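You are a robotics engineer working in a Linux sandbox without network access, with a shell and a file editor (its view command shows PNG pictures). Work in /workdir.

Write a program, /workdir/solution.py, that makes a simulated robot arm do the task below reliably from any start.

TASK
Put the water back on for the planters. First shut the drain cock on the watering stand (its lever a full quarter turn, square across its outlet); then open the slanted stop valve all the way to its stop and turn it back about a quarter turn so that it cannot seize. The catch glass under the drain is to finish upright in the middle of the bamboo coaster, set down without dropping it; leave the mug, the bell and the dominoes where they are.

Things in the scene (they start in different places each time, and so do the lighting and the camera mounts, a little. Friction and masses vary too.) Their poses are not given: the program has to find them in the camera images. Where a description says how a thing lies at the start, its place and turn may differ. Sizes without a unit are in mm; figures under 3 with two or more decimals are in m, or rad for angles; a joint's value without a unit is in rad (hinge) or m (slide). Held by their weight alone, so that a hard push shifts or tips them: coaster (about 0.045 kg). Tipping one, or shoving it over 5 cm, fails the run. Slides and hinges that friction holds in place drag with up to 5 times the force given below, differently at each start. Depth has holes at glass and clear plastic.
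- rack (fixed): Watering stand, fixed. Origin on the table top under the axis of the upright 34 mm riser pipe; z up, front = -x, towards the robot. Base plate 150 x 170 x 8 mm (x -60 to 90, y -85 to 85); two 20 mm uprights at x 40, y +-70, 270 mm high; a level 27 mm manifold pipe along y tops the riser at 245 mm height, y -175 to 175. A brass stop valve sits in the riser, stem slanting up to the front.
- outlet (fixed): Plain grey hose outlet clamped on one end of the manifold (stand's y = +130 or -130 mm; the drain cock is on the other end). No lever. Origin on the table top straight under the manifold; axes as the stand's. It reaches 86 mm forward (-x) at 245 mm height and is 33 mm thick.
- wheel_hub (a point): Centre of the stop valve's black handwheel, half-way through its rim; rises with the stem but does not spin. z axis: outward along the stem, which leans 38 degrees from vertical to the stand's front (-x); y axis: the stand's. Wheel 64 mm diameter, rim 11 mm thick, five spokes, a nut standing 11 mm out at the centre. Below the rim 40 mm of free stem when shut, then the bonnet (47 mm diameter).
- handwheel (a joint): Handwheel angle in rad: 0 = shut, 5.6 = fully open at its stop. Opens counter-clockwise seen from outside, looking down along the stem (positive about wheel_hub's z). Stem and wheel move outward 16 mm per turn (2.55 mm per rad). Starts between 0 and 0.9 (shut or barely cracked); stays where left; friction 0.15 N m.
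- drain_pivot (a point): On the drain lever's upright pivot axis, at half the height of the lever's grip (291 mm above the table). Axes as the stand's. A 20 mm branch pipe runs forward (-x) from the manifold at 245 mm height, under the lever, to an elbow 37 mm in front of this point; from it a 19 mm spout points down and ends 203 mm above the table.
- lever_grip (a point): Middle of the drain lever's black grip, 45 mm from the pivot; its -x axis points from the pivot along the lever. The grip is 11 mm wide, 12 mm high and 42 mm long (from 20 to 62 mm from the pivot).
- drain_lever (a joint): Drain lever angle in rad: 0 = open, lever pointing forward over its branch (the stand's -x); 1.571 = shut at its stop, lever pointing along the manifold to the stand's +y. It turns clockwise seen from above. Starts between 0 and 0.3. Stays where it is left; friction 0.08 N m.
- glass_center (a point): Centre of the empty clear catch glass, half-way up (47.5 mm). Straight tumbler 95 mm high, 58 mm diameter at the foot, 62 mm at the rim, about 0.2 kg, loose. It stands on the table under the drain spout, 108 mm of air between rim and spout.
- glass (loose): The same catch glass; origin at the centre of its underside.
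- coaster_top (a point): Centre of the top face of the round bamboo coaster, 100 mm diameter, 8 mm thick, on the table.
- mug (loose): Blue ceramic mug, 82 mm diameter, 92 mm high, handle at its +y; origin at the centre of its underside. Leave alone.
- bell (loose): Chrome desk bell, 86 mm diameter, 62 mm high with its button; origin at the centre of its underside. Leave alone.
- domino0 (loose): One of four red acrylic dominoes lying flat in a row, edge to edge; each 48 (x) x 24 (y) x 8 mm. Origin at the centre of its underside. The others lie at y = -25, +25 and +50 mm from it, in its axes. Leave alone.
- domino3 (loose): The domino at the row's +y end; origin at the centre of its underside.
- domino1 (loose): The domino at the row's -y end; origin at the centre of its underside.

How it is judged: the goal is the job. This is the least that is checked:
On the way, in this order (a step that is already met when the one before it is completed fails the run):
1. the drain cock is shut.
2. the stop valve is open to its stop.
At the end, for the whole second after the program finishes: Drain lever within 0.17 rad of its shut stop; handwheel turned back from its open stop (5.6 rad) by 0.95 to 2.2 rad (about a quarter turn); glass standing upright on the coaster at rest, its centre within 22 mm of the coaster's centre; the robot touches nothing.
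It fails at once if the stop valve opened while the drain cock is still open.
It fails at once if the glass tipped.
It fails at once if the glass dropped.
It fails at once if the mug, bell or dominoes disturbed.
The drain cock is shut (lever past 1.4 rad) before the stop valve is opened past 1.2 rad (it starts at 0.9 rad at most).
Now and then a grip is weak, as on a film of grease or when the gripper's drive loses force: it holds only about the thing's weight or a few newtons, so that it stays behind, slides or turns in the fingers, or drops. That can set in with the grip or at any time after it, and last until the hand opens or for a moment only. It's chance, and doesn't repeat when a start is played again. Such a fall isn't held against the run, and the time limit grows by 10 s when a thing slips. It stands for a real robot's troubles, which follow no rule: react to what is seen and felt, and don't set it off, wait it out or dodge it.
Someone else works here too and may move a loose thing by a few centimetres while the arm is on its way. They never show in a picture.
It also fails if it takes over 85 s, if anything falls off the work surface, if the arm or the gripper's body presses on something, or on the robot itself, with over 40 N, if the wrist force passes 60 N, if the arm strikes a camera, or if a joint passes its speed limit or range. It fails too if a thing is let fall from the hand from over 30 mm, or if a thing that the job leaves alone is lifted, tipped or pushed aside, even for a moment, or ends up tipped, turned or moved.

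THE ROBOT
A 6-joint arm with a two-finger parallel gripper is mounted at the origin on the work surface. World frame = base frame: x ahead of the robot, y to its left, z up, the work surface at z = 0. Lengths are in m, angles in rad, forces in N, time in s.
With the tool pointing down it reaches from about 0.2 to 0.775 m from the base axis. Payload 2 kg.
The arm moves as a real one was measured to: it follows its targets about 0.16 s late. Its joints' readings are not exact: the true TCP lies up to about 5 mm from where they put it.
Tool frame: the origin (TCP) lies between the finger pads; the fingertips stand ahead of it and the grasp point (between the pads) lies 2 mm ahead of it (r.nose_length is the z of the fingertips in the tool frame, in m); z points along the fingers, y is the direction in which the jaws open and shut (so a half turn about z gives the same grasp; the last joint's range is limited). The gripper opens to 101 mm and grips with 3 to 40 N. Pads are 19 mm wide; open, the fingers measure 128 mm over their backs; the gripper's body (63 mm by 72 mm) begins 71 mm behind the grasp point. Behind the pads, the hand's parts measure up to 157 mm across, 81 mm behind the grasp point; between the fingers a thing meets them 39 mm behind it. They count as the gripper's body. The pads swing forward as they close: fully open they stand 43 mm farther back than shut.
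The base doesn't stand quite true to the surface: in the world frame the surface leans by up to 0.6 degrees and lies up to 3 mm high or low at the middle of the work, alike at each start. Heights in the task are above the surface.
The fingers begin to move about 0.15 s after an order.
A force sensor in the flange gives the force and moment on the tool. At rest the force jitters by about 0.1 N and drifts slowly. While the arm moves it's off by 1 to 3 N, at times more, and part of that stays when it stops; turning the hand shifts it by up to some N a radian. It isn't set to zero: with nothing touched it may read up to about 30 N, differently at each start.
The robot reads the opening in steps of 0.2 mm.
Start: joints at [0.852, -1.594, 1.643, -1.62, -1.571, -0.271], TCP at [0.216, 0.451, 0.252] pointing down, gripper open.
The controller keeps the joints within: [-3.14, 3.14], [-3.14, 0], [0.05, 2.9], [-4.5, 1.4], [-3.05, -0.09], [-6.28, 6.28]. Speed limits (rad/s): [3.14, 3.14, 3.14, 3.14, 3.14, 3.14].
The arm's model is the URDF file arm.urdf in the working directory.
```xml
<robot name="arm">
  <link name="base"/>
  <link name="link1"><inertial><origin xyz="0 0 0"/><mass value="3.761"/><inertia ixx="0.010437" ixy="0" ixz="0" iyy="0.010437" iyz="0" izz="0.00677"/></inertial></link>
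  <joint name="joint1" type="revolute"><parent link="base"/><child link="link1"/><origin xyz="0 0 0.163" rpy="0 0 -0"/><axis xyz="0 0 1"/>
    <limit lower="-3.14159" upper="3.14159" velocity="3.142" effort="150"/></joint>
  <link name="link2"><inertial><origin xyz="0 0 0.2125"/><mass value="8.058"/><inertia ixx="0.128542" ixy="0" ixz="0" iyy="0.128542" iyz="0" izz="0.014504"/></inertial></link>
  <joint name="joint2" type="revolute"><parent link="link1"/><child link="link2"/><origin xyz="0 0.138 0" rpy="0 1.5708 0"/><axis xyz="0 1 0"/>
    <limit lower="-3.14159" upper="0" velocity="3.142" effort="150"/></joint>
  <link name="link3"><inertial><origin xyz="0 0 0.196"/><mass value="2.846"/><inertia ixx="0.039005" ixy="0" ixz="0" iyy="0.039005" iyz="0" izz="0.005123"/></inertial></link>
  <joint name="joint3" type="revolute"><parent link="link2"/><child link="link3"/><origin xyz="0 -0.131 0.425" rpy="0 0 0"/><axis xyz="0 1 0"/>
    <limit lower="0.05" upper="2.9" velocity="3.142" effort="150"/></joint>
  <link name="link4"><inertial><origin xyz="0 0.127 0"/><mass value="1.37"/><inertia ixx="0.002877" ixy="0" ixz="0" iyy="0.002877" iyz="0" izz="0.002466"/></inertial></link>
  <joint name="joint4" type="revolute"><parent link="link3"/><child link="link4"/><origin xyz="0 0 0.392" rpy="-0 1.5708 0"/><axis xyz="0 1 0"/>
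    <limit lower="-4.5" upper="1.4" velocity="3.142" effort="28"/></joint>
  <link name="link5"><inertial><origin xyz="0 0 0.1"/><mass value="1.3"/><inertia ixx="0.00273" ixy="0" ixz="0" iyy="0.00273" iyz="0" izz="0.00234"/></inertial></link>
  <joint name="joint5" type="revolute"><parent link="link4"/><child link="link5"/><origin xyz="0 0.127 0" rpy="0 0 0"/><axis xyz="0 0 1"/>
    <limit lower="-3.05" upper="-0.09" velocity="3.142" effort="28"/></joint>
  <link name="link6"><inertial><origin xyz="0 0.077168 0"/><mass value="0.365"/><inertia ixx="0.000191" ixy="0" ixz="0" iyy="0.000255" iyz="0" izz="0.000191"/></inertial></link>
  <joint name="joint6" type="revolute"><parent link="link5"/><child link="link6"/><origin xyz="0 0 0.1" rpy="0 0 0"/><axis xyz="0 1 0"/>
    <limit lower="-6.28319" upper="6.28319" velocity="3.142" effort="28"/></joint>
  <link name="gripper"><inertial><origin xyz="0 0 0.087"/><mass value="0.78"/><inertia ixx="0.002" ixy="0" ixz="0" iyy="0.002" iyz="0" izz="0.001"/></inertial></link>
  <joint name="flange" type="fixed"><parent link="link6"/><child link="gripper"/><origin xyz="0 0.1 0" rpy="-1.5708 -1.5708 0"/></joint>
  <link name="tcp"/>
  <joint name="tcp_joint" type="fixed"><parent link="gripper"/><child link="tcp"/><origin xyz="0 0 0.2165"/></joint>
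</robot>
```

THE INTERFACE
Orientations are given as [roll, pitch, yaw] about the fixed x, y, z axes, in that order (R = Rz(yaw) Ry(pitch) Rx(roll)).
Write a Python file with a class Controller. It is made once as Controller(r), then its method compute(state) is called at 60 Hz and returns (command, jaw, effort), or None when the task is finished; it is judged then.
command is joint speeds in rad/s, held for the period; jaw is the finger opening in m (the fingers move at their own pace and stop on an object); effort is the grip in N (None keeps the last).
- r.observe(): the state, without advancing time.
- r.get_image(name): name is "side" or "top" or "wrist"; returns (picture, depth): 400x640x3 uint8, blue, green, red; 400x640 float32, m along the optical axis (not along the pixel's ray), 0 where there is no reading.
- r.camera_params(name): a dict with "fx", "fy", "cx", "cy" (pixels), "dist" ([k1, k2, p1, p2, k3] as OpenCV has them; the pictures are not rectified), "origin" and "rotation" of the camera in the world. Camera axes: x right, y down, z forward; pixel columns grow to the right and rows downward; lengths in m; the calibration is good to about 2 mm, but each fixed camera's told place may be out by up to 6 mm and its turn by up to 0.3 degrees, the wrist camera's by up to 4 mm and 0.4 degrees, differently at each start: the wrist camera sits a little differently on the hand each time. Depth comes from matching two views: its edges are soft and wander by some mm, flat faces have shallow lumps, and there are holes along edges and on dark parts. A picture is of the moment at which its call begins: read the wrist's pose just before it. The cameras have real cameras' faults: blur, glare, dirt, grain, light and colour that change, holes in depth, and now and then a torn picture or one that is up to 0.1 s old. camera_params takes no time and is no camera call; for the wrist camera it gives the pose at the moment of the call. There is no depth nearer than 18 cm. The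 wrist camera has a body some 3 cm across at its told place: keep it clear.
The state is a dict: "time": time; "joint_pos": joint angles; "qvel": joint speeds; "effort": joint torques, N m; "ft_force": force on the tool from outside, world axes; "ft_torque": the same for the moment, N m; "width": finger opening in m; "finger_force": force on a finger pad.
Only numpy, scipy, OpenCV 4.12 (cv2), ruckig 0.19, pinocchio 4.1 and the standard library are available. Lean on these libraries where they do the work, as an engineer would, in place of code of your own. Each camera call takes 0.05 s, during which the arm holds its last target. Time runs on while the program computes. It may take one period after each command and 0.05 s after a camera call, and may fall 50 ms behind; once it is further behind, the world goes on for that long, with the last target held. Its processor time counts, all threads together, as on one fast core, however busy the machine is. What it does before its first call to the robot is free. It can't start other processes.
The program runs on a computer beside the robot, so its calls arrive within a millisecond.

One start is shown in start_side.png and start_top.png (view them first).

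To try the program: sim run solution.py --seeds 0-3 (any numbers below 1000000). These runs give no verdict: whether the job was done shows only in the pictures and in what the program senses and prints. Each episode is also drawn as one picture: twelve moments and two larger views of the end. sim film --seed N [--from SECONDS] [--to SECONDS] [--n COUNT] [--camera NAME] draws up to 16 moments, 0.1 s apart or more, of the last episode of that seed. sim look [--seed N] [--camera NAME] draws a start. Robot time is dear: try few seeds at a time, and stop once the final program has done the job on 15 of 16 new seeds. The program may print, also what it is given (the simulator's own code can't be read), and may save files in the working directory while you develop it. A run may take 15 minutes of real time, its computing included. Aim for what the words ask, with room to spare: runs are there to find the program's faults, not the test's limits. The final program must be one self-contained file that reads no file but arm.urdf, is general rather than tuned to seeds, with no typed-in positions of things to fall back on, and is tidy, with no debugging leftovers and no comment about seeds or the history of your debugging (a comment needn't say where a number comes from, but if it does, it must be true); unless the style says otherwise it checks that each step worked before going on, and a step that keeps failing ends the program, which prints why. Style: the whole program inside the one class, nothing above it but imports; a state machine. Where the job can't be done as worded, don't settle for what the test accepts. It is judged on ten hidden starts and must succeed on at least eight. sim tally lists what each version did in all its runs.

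View /workdir/start_side.png

View /workdir/start_top.png

```bash
cd /workdir; ls -la; sim --help; sim run --help; sim look --help; sim film --help; nproc; python3 -V; python3 -c "import matplotlib; print('mpl')"
```

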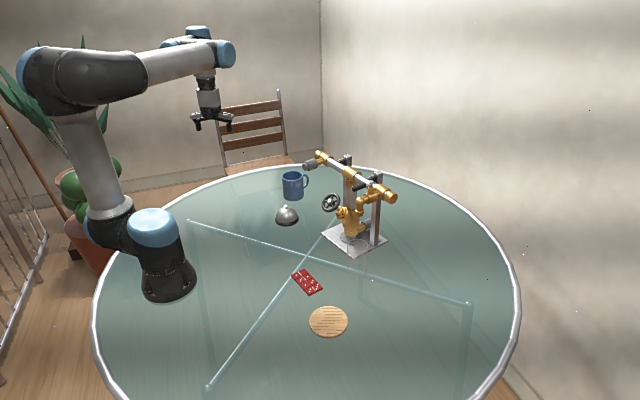

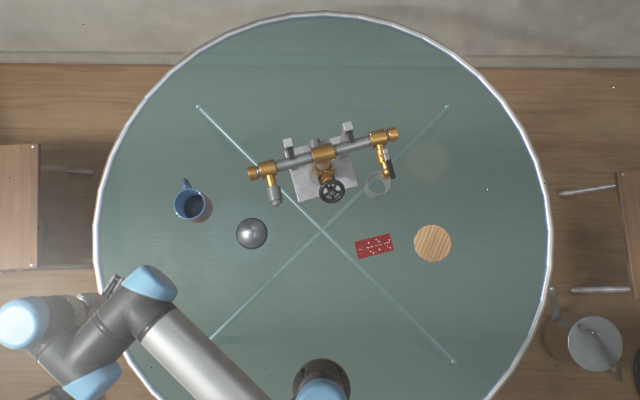

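```text
total 576
drwxr-xr-x  3 agent agent   4096 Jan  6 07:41 .
drwxr-xr-x 23 root  root    4096 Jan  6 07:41 ..
-rw-r--r--  1 agent agent   2854 Jan  1  1970 arm.urdf
drwxr-xr-x  2 agent agent   4096 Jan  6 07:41 pics
-rw-r--r--  1 agent agent 262131 Jan  1  1970 start_side.png
-rw-r--r--  1 agent agent 310825 Jan  1  1970 start_top.png
usage: sim [-h] {run,look,film,tally} ...

positional arguments:
  {run,look,film,tally}

options:
  -h, --help            show this help message and exit
usage: sim run [-h] [--seeds SEEDS] [--film] program

positional arguments:
  program

options:
  -h, --help     show this help message and exit
  --seeds SEEDS
  --film
usage: sim look [-h] [--seed SEED] [--camera CAMERA]

options:
  -h, --help       show this help message and exit
  --seed SEED
  --camera CAMERA
usage: sim film [-h] [--seed SEED] [--from START] [--to STOP] [--n N]
                [--camera CAMERA]

options:
  -h, --help       show this help message and exit
  --seed SEED
  --from START
  --to STOP
  --n N
  --camera CAMERA
4
Python 3.13.15
Traceback (most recent call last):
  File "<string>", line 1, in <module>
    import matplotlib; print('mpl')
    ^^^^^^^^^^^^^^^^^
ModuleNotFoundError: No module named 'matplotlib'
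```

```bash
cd /workdir; for s in 1 2 3 4 5 6; do sim look --seed $s --camera top; done; sim look --seed 1 --camera wrist; sim look --seed 1; ls pics; sim tally
```

```text
picture: /workdir/pics/look_1.png
picture: /workdir/pics/look_2.png
picture: /workdir/pics/look_3.png
picture: /workdir/pics/look_4.png
picture: /workdir/pics/look_5.png
picture: /workdir/pics/look_6.png
picture: /workdir/pics/look_7.png
picture: /workdir/pics/look_8.png
look_1.png
look_2.png
look_3.png
look_4.png
look_5.png
look_6.png
look_7.png
look_8.png
no runs yet
```

```bash
cd /workdir; python3 -c "
import cv2,numpy as np
I=[cv2.imread(f'pics/look_{i}.png') for i in range(1,9)]
print([i.shape for i in I])
I=[cv2.resize(i,(640,400)) for i in I]
cv2.imwrite('m.png',np.vstack([np.hstack(I[i:i+2]) for i in range(0,8,2)]))"
```

View /workdir/m.png

```text
[(400, 640, 3), (400, 640, 3), (400, 640, 3), (400, 640, 3), (400, 640, 3), (400, 640, 3), (400, 640, 3), (400, 640, 3)]
```

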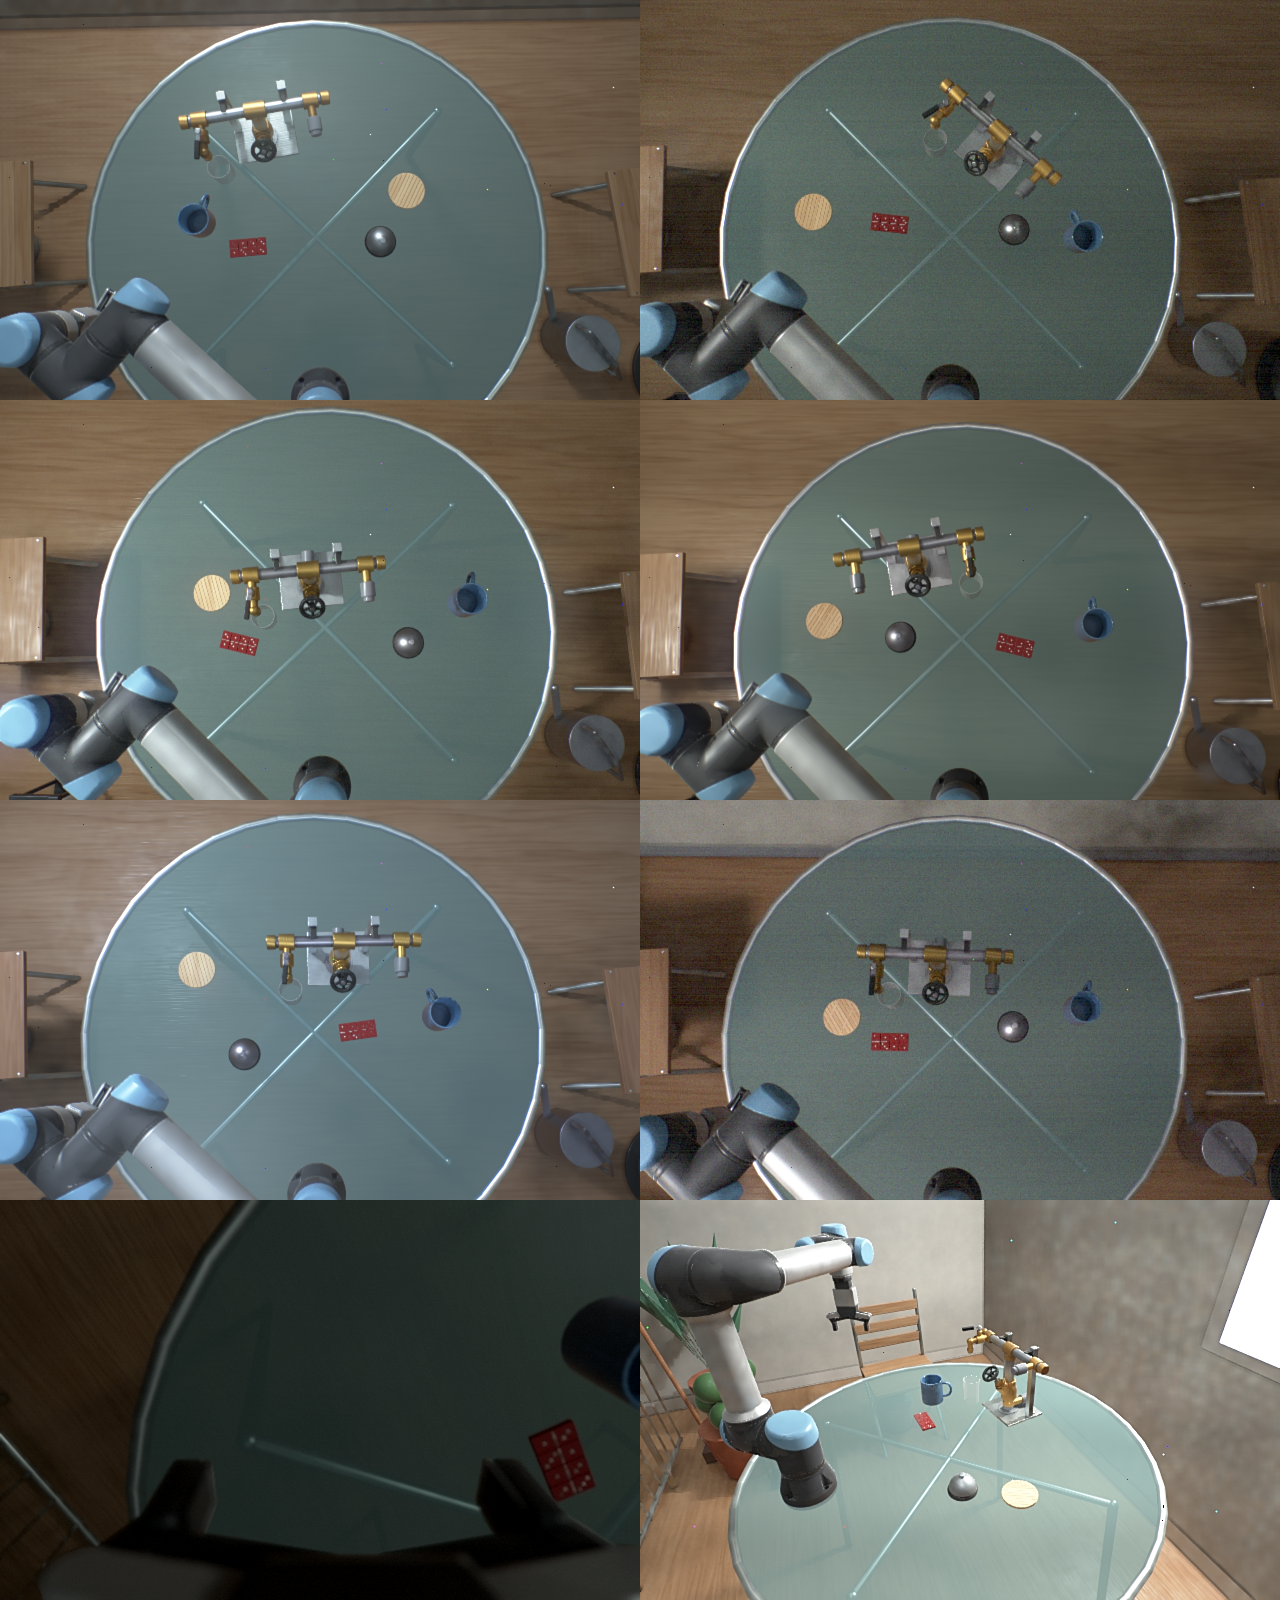

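```bash
cd /workdir; mkdir -p data; cat > probe.py <<'E'
import numpy as np, pickle, os, glob
class Controller:
    def __init__(s,r):
        s.r=r
    def compute(s,st):
        r=s.r; D={'st':st,'nose':r.nose_length}
        for n in ['top','side','wrist']:
            D[n]=[(r.camera_params(n),)+tuple(r.get_image(n)) for k in range(3)]
        k=len(glob.glob('/workdir/data/p0_*'))
        name='/workdir/data/p0_%.4f.pkl'%D['top'][0][0]['origin'][0]
        pickle.dump(D,open(name,'wb')); print(name)
        print(st, r.nose_length,[a for a in dir(r) if a[0]!='_'])
        for n in ['top','side','wrist']: print(n,D[n][0][0])
        return None
E
time sim run probe.py --seeds 0-3; ls data
```

```text
seed 0: ran (1.75 s)
  peaks (forces smoothed over 0.04 s; joint_speed as a share of its limit): {'wrist_N': 0.03, 'joint_speed': 0.0}
  printed:
    /workdir/data/p0_0.3157.pkl
    {'time': 0.0, 'joint_pos': array([ 0.851688, -1.593912,  1.643424, -1.6203  , -1.5708  , -0.271332]), 'qvel': array([ 0.00194171, -0.0011172 , -0.00336137, -0.00177476, -0.0032109 ,
           -0.00014198]), 'effort': array([ 1.98544891e-02, -2.19453726e+01, -2.24768612e+01, -2.38372299e+00,
           -6.23065008e-03,  4.56753383e-03]), 'ft_force': array([ 2.75804352,  4.58159319, -7.62827939]), 'ft_torque': array([ 0.10882535, -0.15192397, -0.05112406]), 'finger_force': 0.0, 'width': 0.100858} 0.017 ['Unreachable', 'camera_params', 'get_image', 'nose_length', 'observe']
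    top {'fx': 510.0555555555556, 'fy': 509.41111111111115, 'cx': 319.0555555555556, 'cy': 204.96666666666664, 'dist': array([0., 0., 0., 0., 0.]), 'origin': array([ 0.31572657, -0.0213928 ,  1.35960817]), 'rotation': array([-3.00647498,  0.00651533, -1.57812168])}
    side {'fx': 387.2, 'fy': 387.2, 'cx': 323.5, 'cy': 198.7, 'dist': array([0., 0., 0., 0., 0.]), 'origin': array([ 0.14165197, -0.93239449,  0.76577115]), 'rotation': array([-2.11144334, -0.00580374, -0.34788335])}
    wrist {'fx': 406.2944444444445, 'fy': 406.2944444444445, 'cx': 318.4111111111111, 'cy': 196.25555555555556, 'dist': array([0., 0., 0., 0., 0.]), 'origin': array([0.24343071, 0.53466676, 0.40800611]), 'rotation': array([ 2.74559916e+00,  3.00351740e-04, -4.48226750e-01])}
seed 1: ran (1.75 s)
  peaks (forces smoothed over 0.04 s; joint_speed as a share of its limit): {'wrist_N': 0.03, 'joint_speed': 0.0}
  printed:
    /workdir/data/p0_0.2982.pkl
    {'time': 0.0, 'joint_pos': array([ 0.8517  , -1.593888,  1.6434  , -1.620312, -1.5708  , -0.271296]), 'qvel': array([-0.00066533,  0.00072058, -0.00280533, -0.00036262,  0.00404368,
            0.0031475 ]), 'effort': array([ 2.23275753e-02, -2.19603273e+01, -2.24712168e+01, -2.38202935e+00,
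            6.37164650e-03,  1.06259185e-02]), 'ft_force': array([ 0.48353214, -4.88066493, -1.98089351]), 'ft_torque': array([-0.04288816,  0.0243404 , -0.05747092]), 'finger_force': 0.0, 'width': 0.100858} 0.017 ['Unreachable', 'camera_params', 'get_image', 'nose_length', 'observe']
    top {'fx': 510.0555555555556, 'fy': 509.41111111111115, 'cx': 319.0555555555556, 'cy': 204.96666666666664, 'dist': array([0., 0., 0., 0., 0.]), 'origin': array([ 0.29819779, -0.01099405,  1.38073507]), 'rotation': array([-2.99801317,  0.01206267, -1.59078558])}
    side {'fx': 387.2, 'fy': 387.2, 'cx': 323.5, 'cy': 198.7, 'dist': array([0., 0., 0., 0., 0.]), 'origin': array([ 0.14120304, -0.91818487,  0.7803066 ]), 'rotation': array([-2.12516519,  0.02532709, -0.36602274])}
    wrist {'fx': 406.2944444444445, 'fy': 406.2944444444445, 'cx': 318.4111111111111, 'cy': 196.25555555555556, 'dist': array([0., 0., 0., 0., 0.]), 'origin': array([0.24342885, 0.53466728, 0.40800253]), 'rotation': array([ 2.74559916e+00,  3.00351740e-04, -4.48226750e-01])}
seed 2: ran (1.75 s)
  peaks (forces smoothed over 0.04 s; joint_speed as a share of its limit): {'wrist_N': 0.03, 'joint_speed': 0.0}
  printed:
    /workdir/data/p0_0.3096.pkl
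    {'time': 0.0, 'joint_pos': array([ 0.851724, -1.593888,  1.643412, -1.6203  , -1.570812, -0.271284]), 'qvel': array([-0.00113546, -0.00163322,  0.0028114 ,  0.0011545 ,  0.00221694,
           -0.00291408]), 'effort': array([ 1.98954584e-02, -2.19703801e+01, -2.24773069e+01, -2.38395034e+00,
           -5.19583247e-03, -8.20921416e-03]), 'ft_force': array([-0.21264318, -1.4381434 , -6.68287923]), 'ft_torque': array([ 0.06394104,  0.08748882, -0.01983674]), 'finger_force': 0.0, 'width': 0.100858} 0.017 ['Unreachable', 'camera_params', 'get_image', 'nose_length', 'observe']
    top {'fx': 510.0555555555556, 'fy': 509.41111111111115, 'cx': 319.0555555555556, 'cy': 204.96666666666664, 'dist': array([0., 0., 0., 0., 0.]), 'origin': array([0.30962138, 0.00591688, 1.38619632]), 'rotation': array([-3.00223248, -0.01758834, -1.55632248])}
    side {'fx': 387.2, 'fy': 387.2, 'cx': 323.5, 'cy': 198.7, 'dist': array([0., 0., 0., 0., 0.]), 'origin': array([ 0.137453  , -0.914433  ,  0.80209087]), 'rotation': array([-2.14487049, -0.00951394, -0.36653156])}
    wrist {'fx': 406.2944444444445, 'fy': 406.2944444444445, 'cx': 318.4111111111111, 'cy': 196.25555555555556, 'dist': array([0., 0., 0., 0., 0.]), 'origin': array([0.24342754, 0.53467109, 0.40799763]), 'rotation': array([ 2.74559916e+00,  3.00351740e-04, -4.48226750e-01])}
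seed 3: ran (1.75 s)
  peaks (forces smoothed over 0.04 s; joint_speed as a share of its limit): {'wrist_N': 0.03, 'joint_speed': 0.0}
  printed:
    /workdir/data/p0_0.3227.pkl
    {'time': 0.0, 'joint_pos': array([ 0.851712, -1.5939  ,  1.6434  , -1.6203  , -1.570776, -0.271296]), 'qvel': array([-0.00175632,  0.00193965,  0.00082658,  0.00190496, -0.00081218,
           -0.00202875]), 'effort': array([ 1.03503522e-02, -2.19872697e+01, -2.24798761e+01, -2.37115572e+00,
            1.85783311e-04, -1.62969259e-03]), 'ft_force': array([2.31847354, 0.33429012, 0.88766746]), 'ft_torque': array([ 0.00431287, -0.03326135, -0.00903724]), 'finger_force': 0.0, 'width': 0.100858} 0.017 ['Unreachable', 'camera_params', 'get_image', 'nose_length', 'observe']
    top {'fx': 510.0555555555556, 'fy': 509.41111111111115, 'cx': 319.0555555555556, 'cy': 204.96666666666664, 'dist': array([0., 0., 0., 0., 0.]), 'origin': array([ 0.32265018, -0.01088836,  1.38698227]), 'rotation': array([-3.03092394,  0.01529018, -1.54748075])}
    side {'fx': 387.2, 'fy': 387.2, 'cx': 323.5, 'cy': 198.7, 'dist': array([0., 0., 0., 0., 0.]), 'origin': array([ 0.12119756, -0.90854659,  0.76664116]), 'rotation': array([-2.11527782, -0.00884989, -0.36265786])}
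    wrist {'fx': 406.2944444444445, 'fy': 406.2944444444445, 'cx': 318.4111111111111, 'cy': 196.25555555555556, 'dist': array([0., 0., 0., 0., 0.]), 'origin': array([0.24343011, 0.53466871, 0.4080037 ]), 'rotation': array([ 2.74559916e+00,  3.00351740e-04, -4.48226750e-01])}
4 run
p0_0.2982.pkl
p0_0.3096.pkl
p0_0.3157.pkl
p0_0.3227.pkl

real	0m9.428s
user	0m0.024s
sys	0m0.008s
```

```bash
cd /workdir; cd data; mv p0_0.3157.pkl s0.pkl; mv p0_0.2982.pkl s1.pkl; mv p0_0.3096.pkl s2.pkl; mv p0_0.3227.pkl s3.pkl; cd ..
cat > util.py <<'E'
import numpy as np, cv2, pickle
from scipy.spatial.transform import Rotation as Rot
def cloud(c,d):
    v,u=np.mgrid[:400,:640]
    P=np.stack([(u-c['cx'])/c['fx']*d,(v-c['cy'])/c['fy']*d,d],-1)
    return P@Rot.from_euler('xyz',c['rotation']).as_matrix().T+c['origin']
def hmap(c,d,lo=-.03,hi=.32):
    z=cloud(c,d)[...,2]
    im=cv2.applyColorMap((np.clip((z-lo)/(hi-lo),0,1)*255).astype('uint8'),cv2.COLORMAP_TURBO); im[d==0]=0
    return im
def proj(c,P):
    Q=(np.atleast_2d(P)-c['origin'])@Rot.from_euler('xyz',c['rotation']).as_matrix()
    return np.c_[Q[:,0]/Q[:,2]*c['fx']+c['cx'],Q[:,1]/Q[:,2]*c['fy']+c['cy']]
E
python3 -c "
from util import *
rows=[]
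D=pickle.load(open('data/s0.pkl','rb'))
for n in ['top','side','wrist']:
    c,i,d=D[n][2]; rows.append(np.hstack([i,hmap(c,d)]))
cv2.imwrite('m.png',np.vstack(rows))
rows=[]
for s in range(4):
    D=pickle.load(open(f'data/s{s}.pkl','rb'))
    c,i,d=D['top'][2]; rows.append(cv2.resize(np.hstack([i[60:280,150:470],hmap(c,d)[60:280,150:470]]),None,fx=2.2,fy=2.2,interpolation=cv2.INTER_CUBIC))
cv2.imwrite('m2.png',np.vstack(rows))
import pinocchio as pin
m=pin.buildModelFromUrdf('arm.urdf');dd=m.createData()
pin.framesForwardKinematics(m,dd,D['st']['joint_pos']);T=dd.oMf[m.getFrameId('tcp')];print(T)
c=D['wrist'][0][0]
print(T.rotation.T@(c['origin']-T.translation), T.rotation.T@Rot.from_euler('xyz',c['rotation']).as_matrix())
"
```

View /workdir/m.png

View /workdir/m2.png

```text
  R =
     0.43297     0.901408 -1.44025e-05
    0.901408     -0.43297  9.03504e-06
  1.9084e-06 -1.68945e-05           -1
  p = 0.216468 0.450706 0.251989

[ 0.08735854 -0.01205219 -0.1560146 ] [[-4.42096795e-04 -9.22613030e-01 -3.85726589e-01]
 [ 9.99999862e-01 -2.98547584e-04 -4.32049145e-04]
 [ 2.83456430e-04 -3.85726727e-01  9.22613035e-01]]
```

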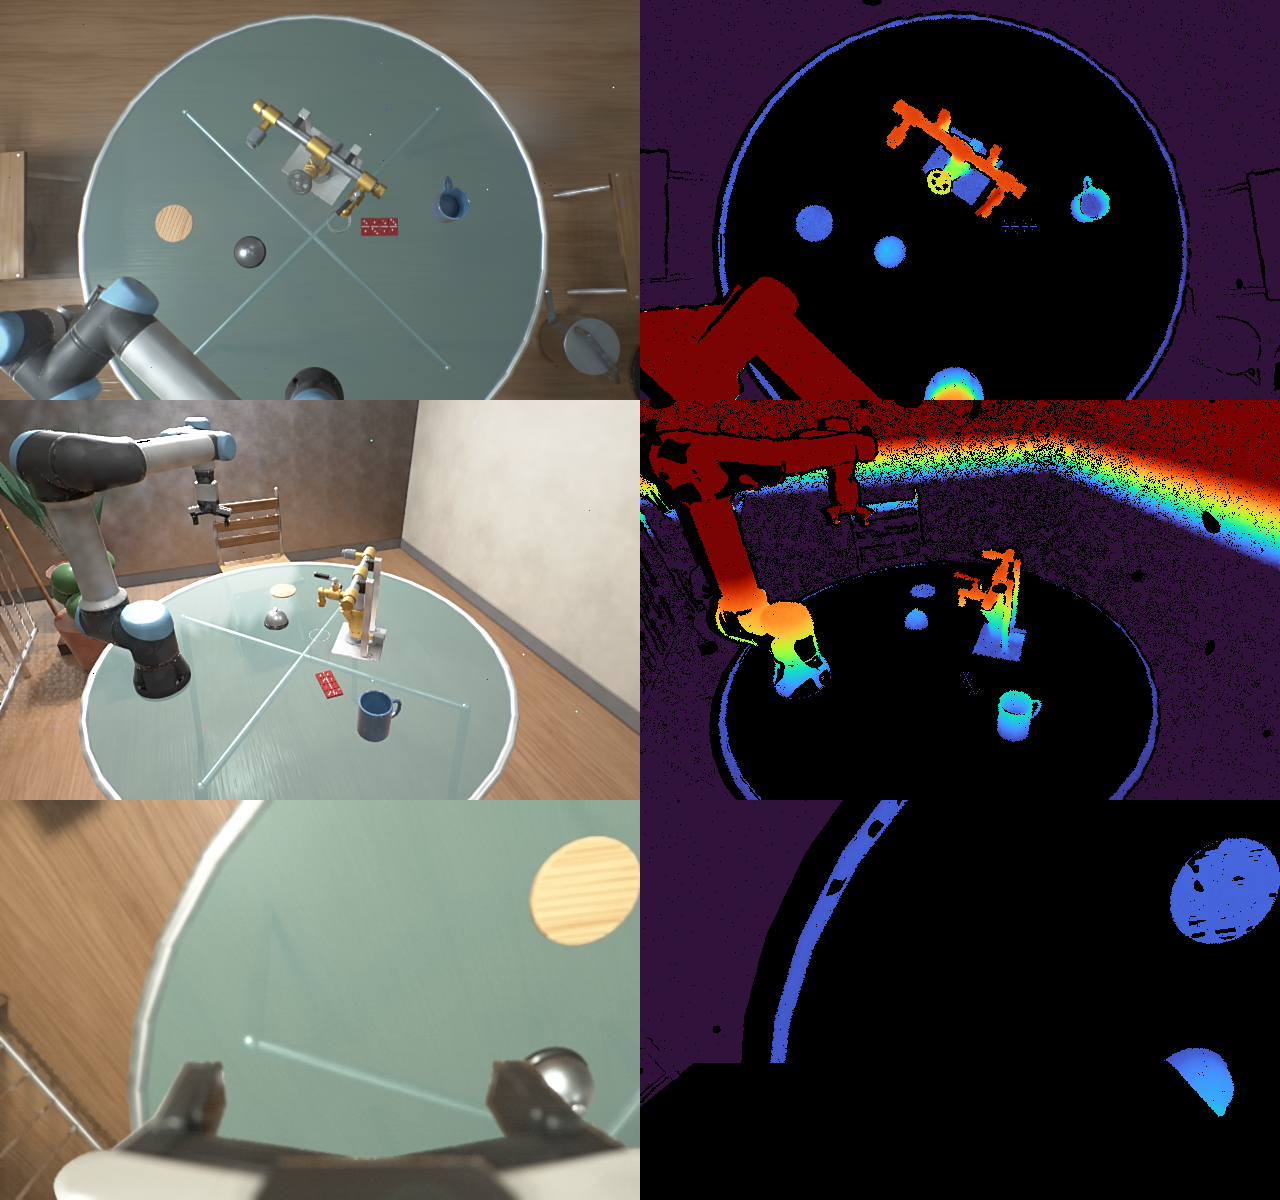

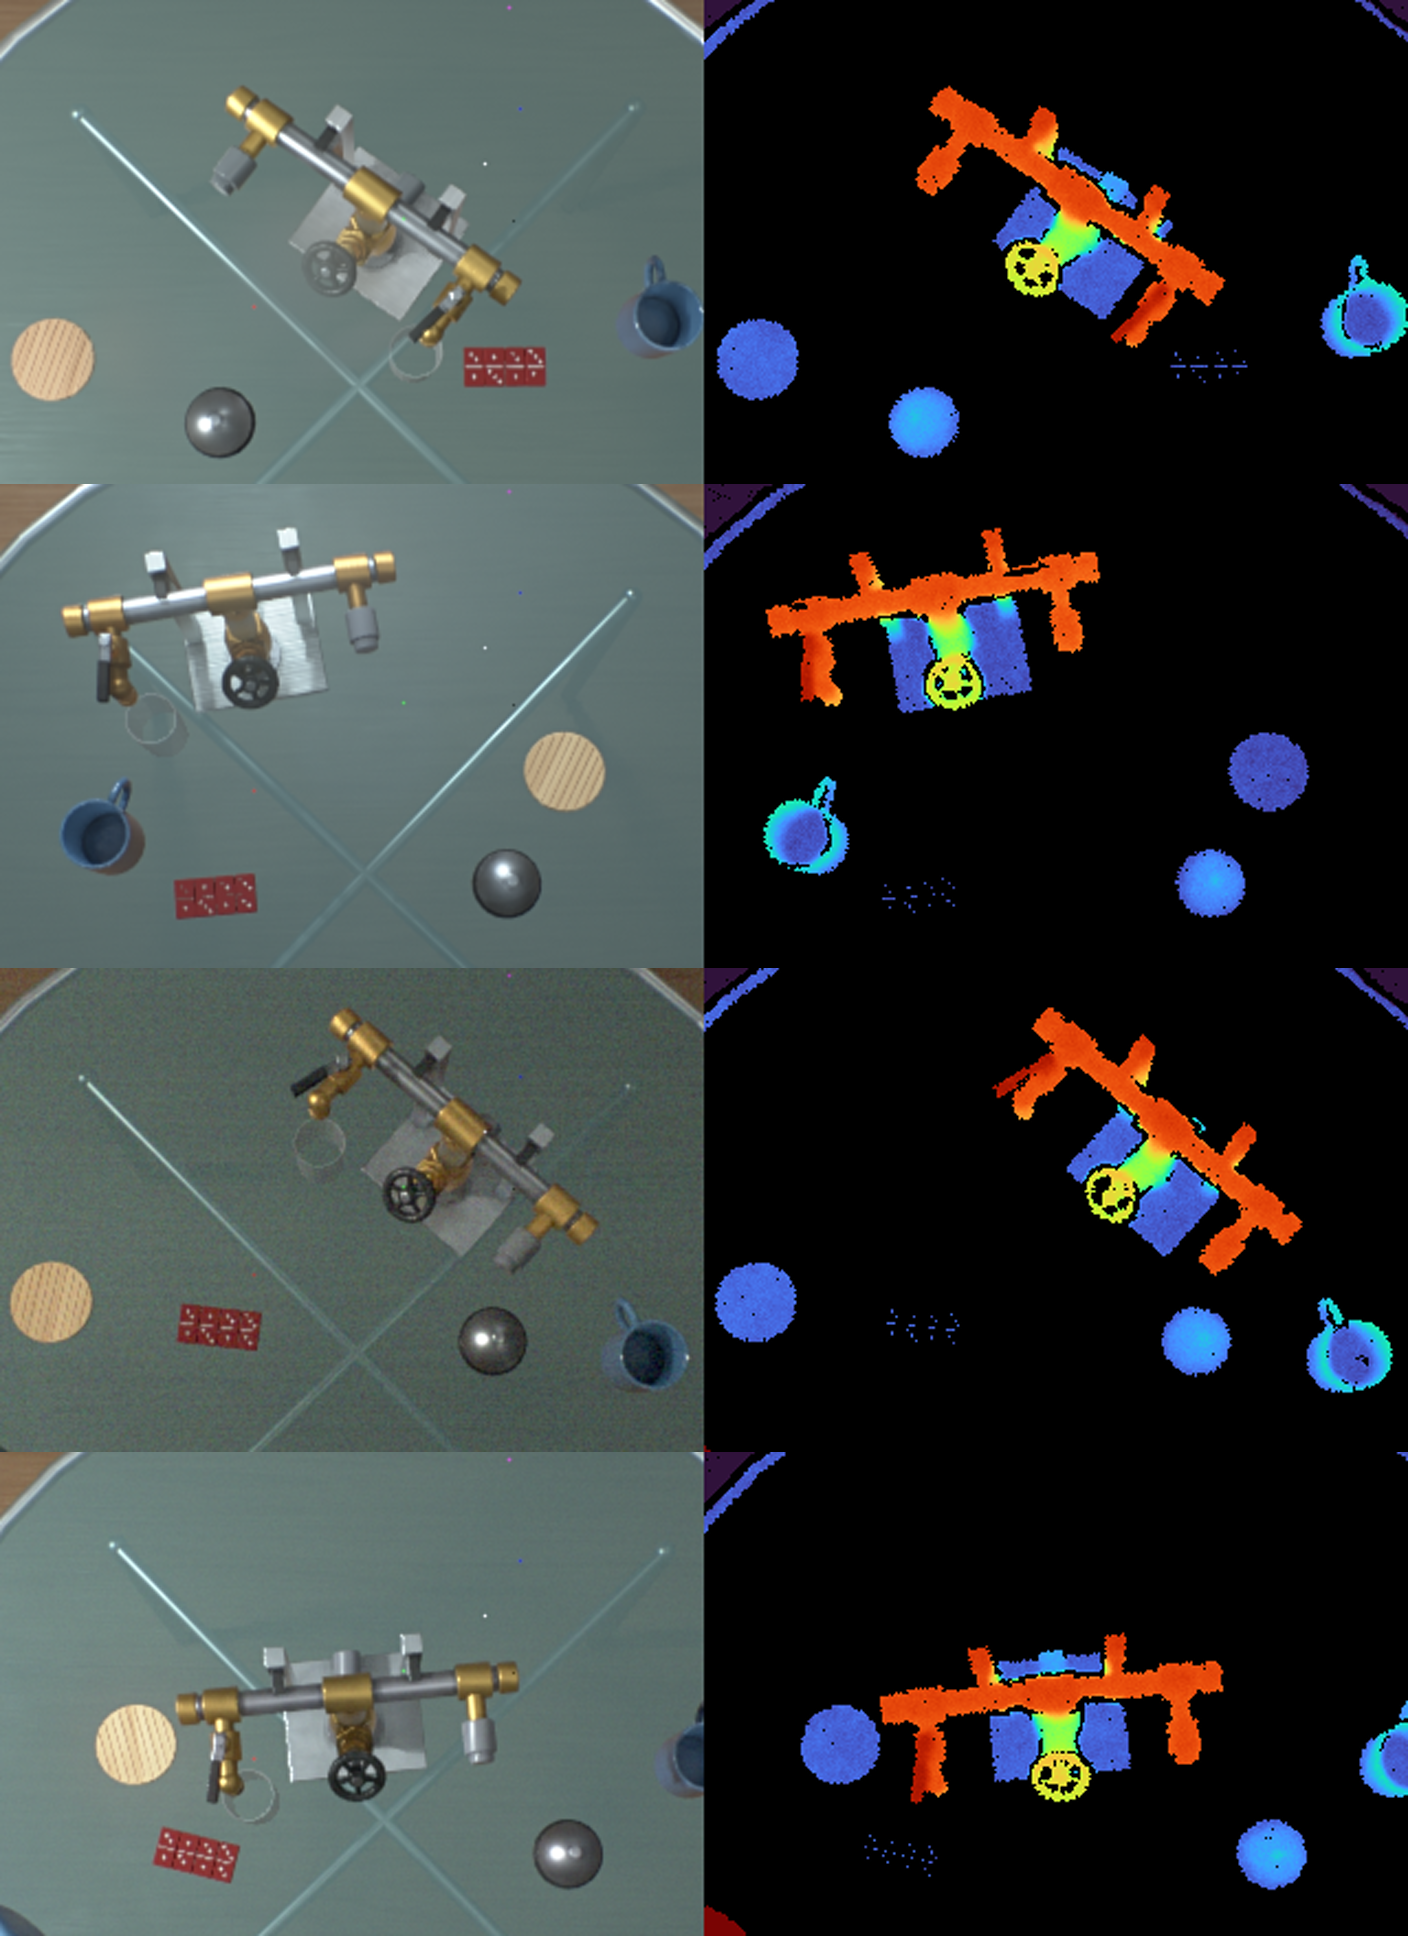

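```bash
cd /workdir; cat > probe.py <<'E'
import numpy as np, pickle, cv2, pinocchio as pin, sys
sys.path.insert(0,'/workdir')
from scipy.spatial.transform import Rotation as Rot
def cloud(c,d):
    v,u=np.mgrid[:400,:640]
    P=np.stack([(u-c['cx'])/c['fx']*d,(v-c['cy'])/c['fy']*d,d],-1)
    return P@Rot.from_euler('xyz',c['rotation']).as_matrix().T+c['origin']
class Controller:
    def __init__(s,r):
        s.r=r; s.m=pin.buildModelFromUrdf('arm.urdf'); s.d=s.m.createData(); s.f=s.m.getFrameId('tcp'); s.g=s.run(); s.jaw=.101; s.q=None; s.D={}; s.log=[]
    def ik(s,p,R,q):
        q=q.copy()
        for i in range(200):
            J=pin.computeFrameJacobian(s.m,s.d,q,s.f,pin.LOCAL_WORLD_ALIGNED); T=pin.updateFramePlacement(s.m,s.d,s.f)
            e=np.r_[p-T.translation,pin.log3(R@T.rotation.T)]
            if np.abs(e).max()<1e-6: break
            dq=np.linalg.solve(J.T@J+1e-5*np.eye(6),J.T@e); q+=dq*min(1,.2/np.abs(dq).max())
        return q
    def go(s,q,T):
        q0=s.q.copy(); n=int(T*60)
        for i in range(1,n+1):
            t=i/n; yield q0+(q-q0)*(10*t**3-15*t**4+6*t**5)
        for i in range(30): yield q
    def snap(s,k,n='wrist'):
        s.D[k]=(s.r.camera_params(n),)+tuple(s.r.get_image(n))+(s.st,)
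        return s.D[k]
    def run(s):
        c,i,d,_=s.snap('top','top'); s.snap('side','side'); P=cloud(c,d)
        m=((P[...,2]>.225)&(P[...,2]<.275)&(P[...,0]>.35)&(d>0)).astype('uint8')
        n,L,S,_=cv2.connectedComponentsWithStats(m); X=P[L==1+S[1:,4].argmax()][:,:2]
        best=max(((np.histogram(X@[np.cos(a),np.sin(a)],np.arange(0,1,.005))[0]**2).sum(),a) for a in np.arange(-1,1,.01)); a=best[1]
        Rs=Rot.from_euler('z',a).as_matrix(); Y=X@Rs[:2,:2]; o=Rs@[np.median(Y[:,0]),(Y[:,1].min()+Y[:,1].max())/2,0]
        Z=(P[(d>0)]-o)@Rs; Z=Z[(Z[:,2]>.28)&(Z[:,2]<.31)&(abs(Z[:,1])<.2)&(abs(Z[:,0]+.08)<.05)]; sd=np.sign(np.median(Z[:,1]))
        print(o,a,sd); s.D['o']=(o,a,sd)
        def R(t,yaw=0,flip=1):
            z=np.array([np.sin(t),0,-np.cos(t)]); x=-flip*np.array([np.cos(t),0,np.sin(t)])
            return Rs@Rot.from_euler('z',yaw).as_matrix()@np.c_[x,np.cross(z,x),z]
        q=s.q.copy(); yield from s.go(s.ik(np.array([.216,.451,.42]),pin.utils.rpyToMatrix(np.pi,0,1.123),q),1)
        q=s.q.copy(); q[0]=np.arctan2(o[1],o[0])-.3; q[5]=-np.pi
        for k,p,RR,T in [('a',[-.08,sd*.06,.38],R(0),2.5),('b',[-.08,sd*.13,.34],R(0),1),('c',[-.16,0,.29],R(.66),1.5),('d',[-.19,sd*.13,.20],R(.66),1.5)]:
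            q=s.ik(o+Rs@p,RR,q); print(k,q.round(2))
            yield from s.go(q,T); s.snap(k)
            if k=='d':
                for w in [.09,.08,.064,.04,.02,0]:
                    s.jaw=w
                    for i in range(40): yield s.q
                    s.snap('w%d'%(w*1000)); s.snap('s%d'%(w*1000),'side')
        s.D['log']=s.log
        pickle.dump(s.D,open('/workdir/data/b_%.4f.pkl'%c['origin'][0],'wb'))
    def compute(s,st):
        s.st=st
        if s.q is None: s.q=np.array(st['joint_pos'])
        q=next(s.g,None)
        if q is None: return None
        s.log.append((st,q,s.jaw))
        v=(q-s.q)*60; s.q=q
        return v,s.jaw,20
E
time sim run probe.py --seeds 0-1; ls data
```

```text
seed 0: ran (16.2 s)
  peaks (forces smoothed over 0.04 s; joint_speed as a share of its limit): {'wrist_N': 0.99, 'joint_speed': 0.6}
  printed:
    [ 0.59223267 -0.01294113  0.        ] -0.6299999999999997 -1.0
    a [-0.3  -1.58  1.3  -1.29 -1.57 -2.82]
    b [-0.45 -1.69  1.5  -1.39 -1.57 -2.97]
    c [ 0.19 -1.9   2.08 -2.24 -2.04 -2.44]
    d [-0.13 -2.27  2.51 -2.41 -1.87 -2.73]
seed 1: ran (16.2 s)
  peaks (forces smoothed over 0.04 s; joint_speed as a share of its limit): {'wrist_N': 1.0, 'joint_speed': 0.69}
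  printed:
    [0.68419529 0.14350935 0.        ] 0.16000000000000103 1.0
    a [ 0.09 -1.23  0.88 -1.22 -1.57 -3.21]
    b [ 0.21 -1.22  0.98 -1.33 -1.57 -3.1 ]
    c [-0.14 -1.92  2.13 -2.42 -1.39 -3.38]
    d [ 0.25 -1.8   2.3  -2.73 -1.63 -3.07]
seed 0 drawn, picture: /workdir/pics/film_6_0.png
seed 1 drawn, picture: /workdir/pics/film_6_1.png
2 run
b_0.2982.pkl
b_0.3157.pkl
s0.pkl
s1.pkl
s2.pkl
s3.pkl

real	0m21.902s
user	0m0.034s
sys	0m0.004s
```

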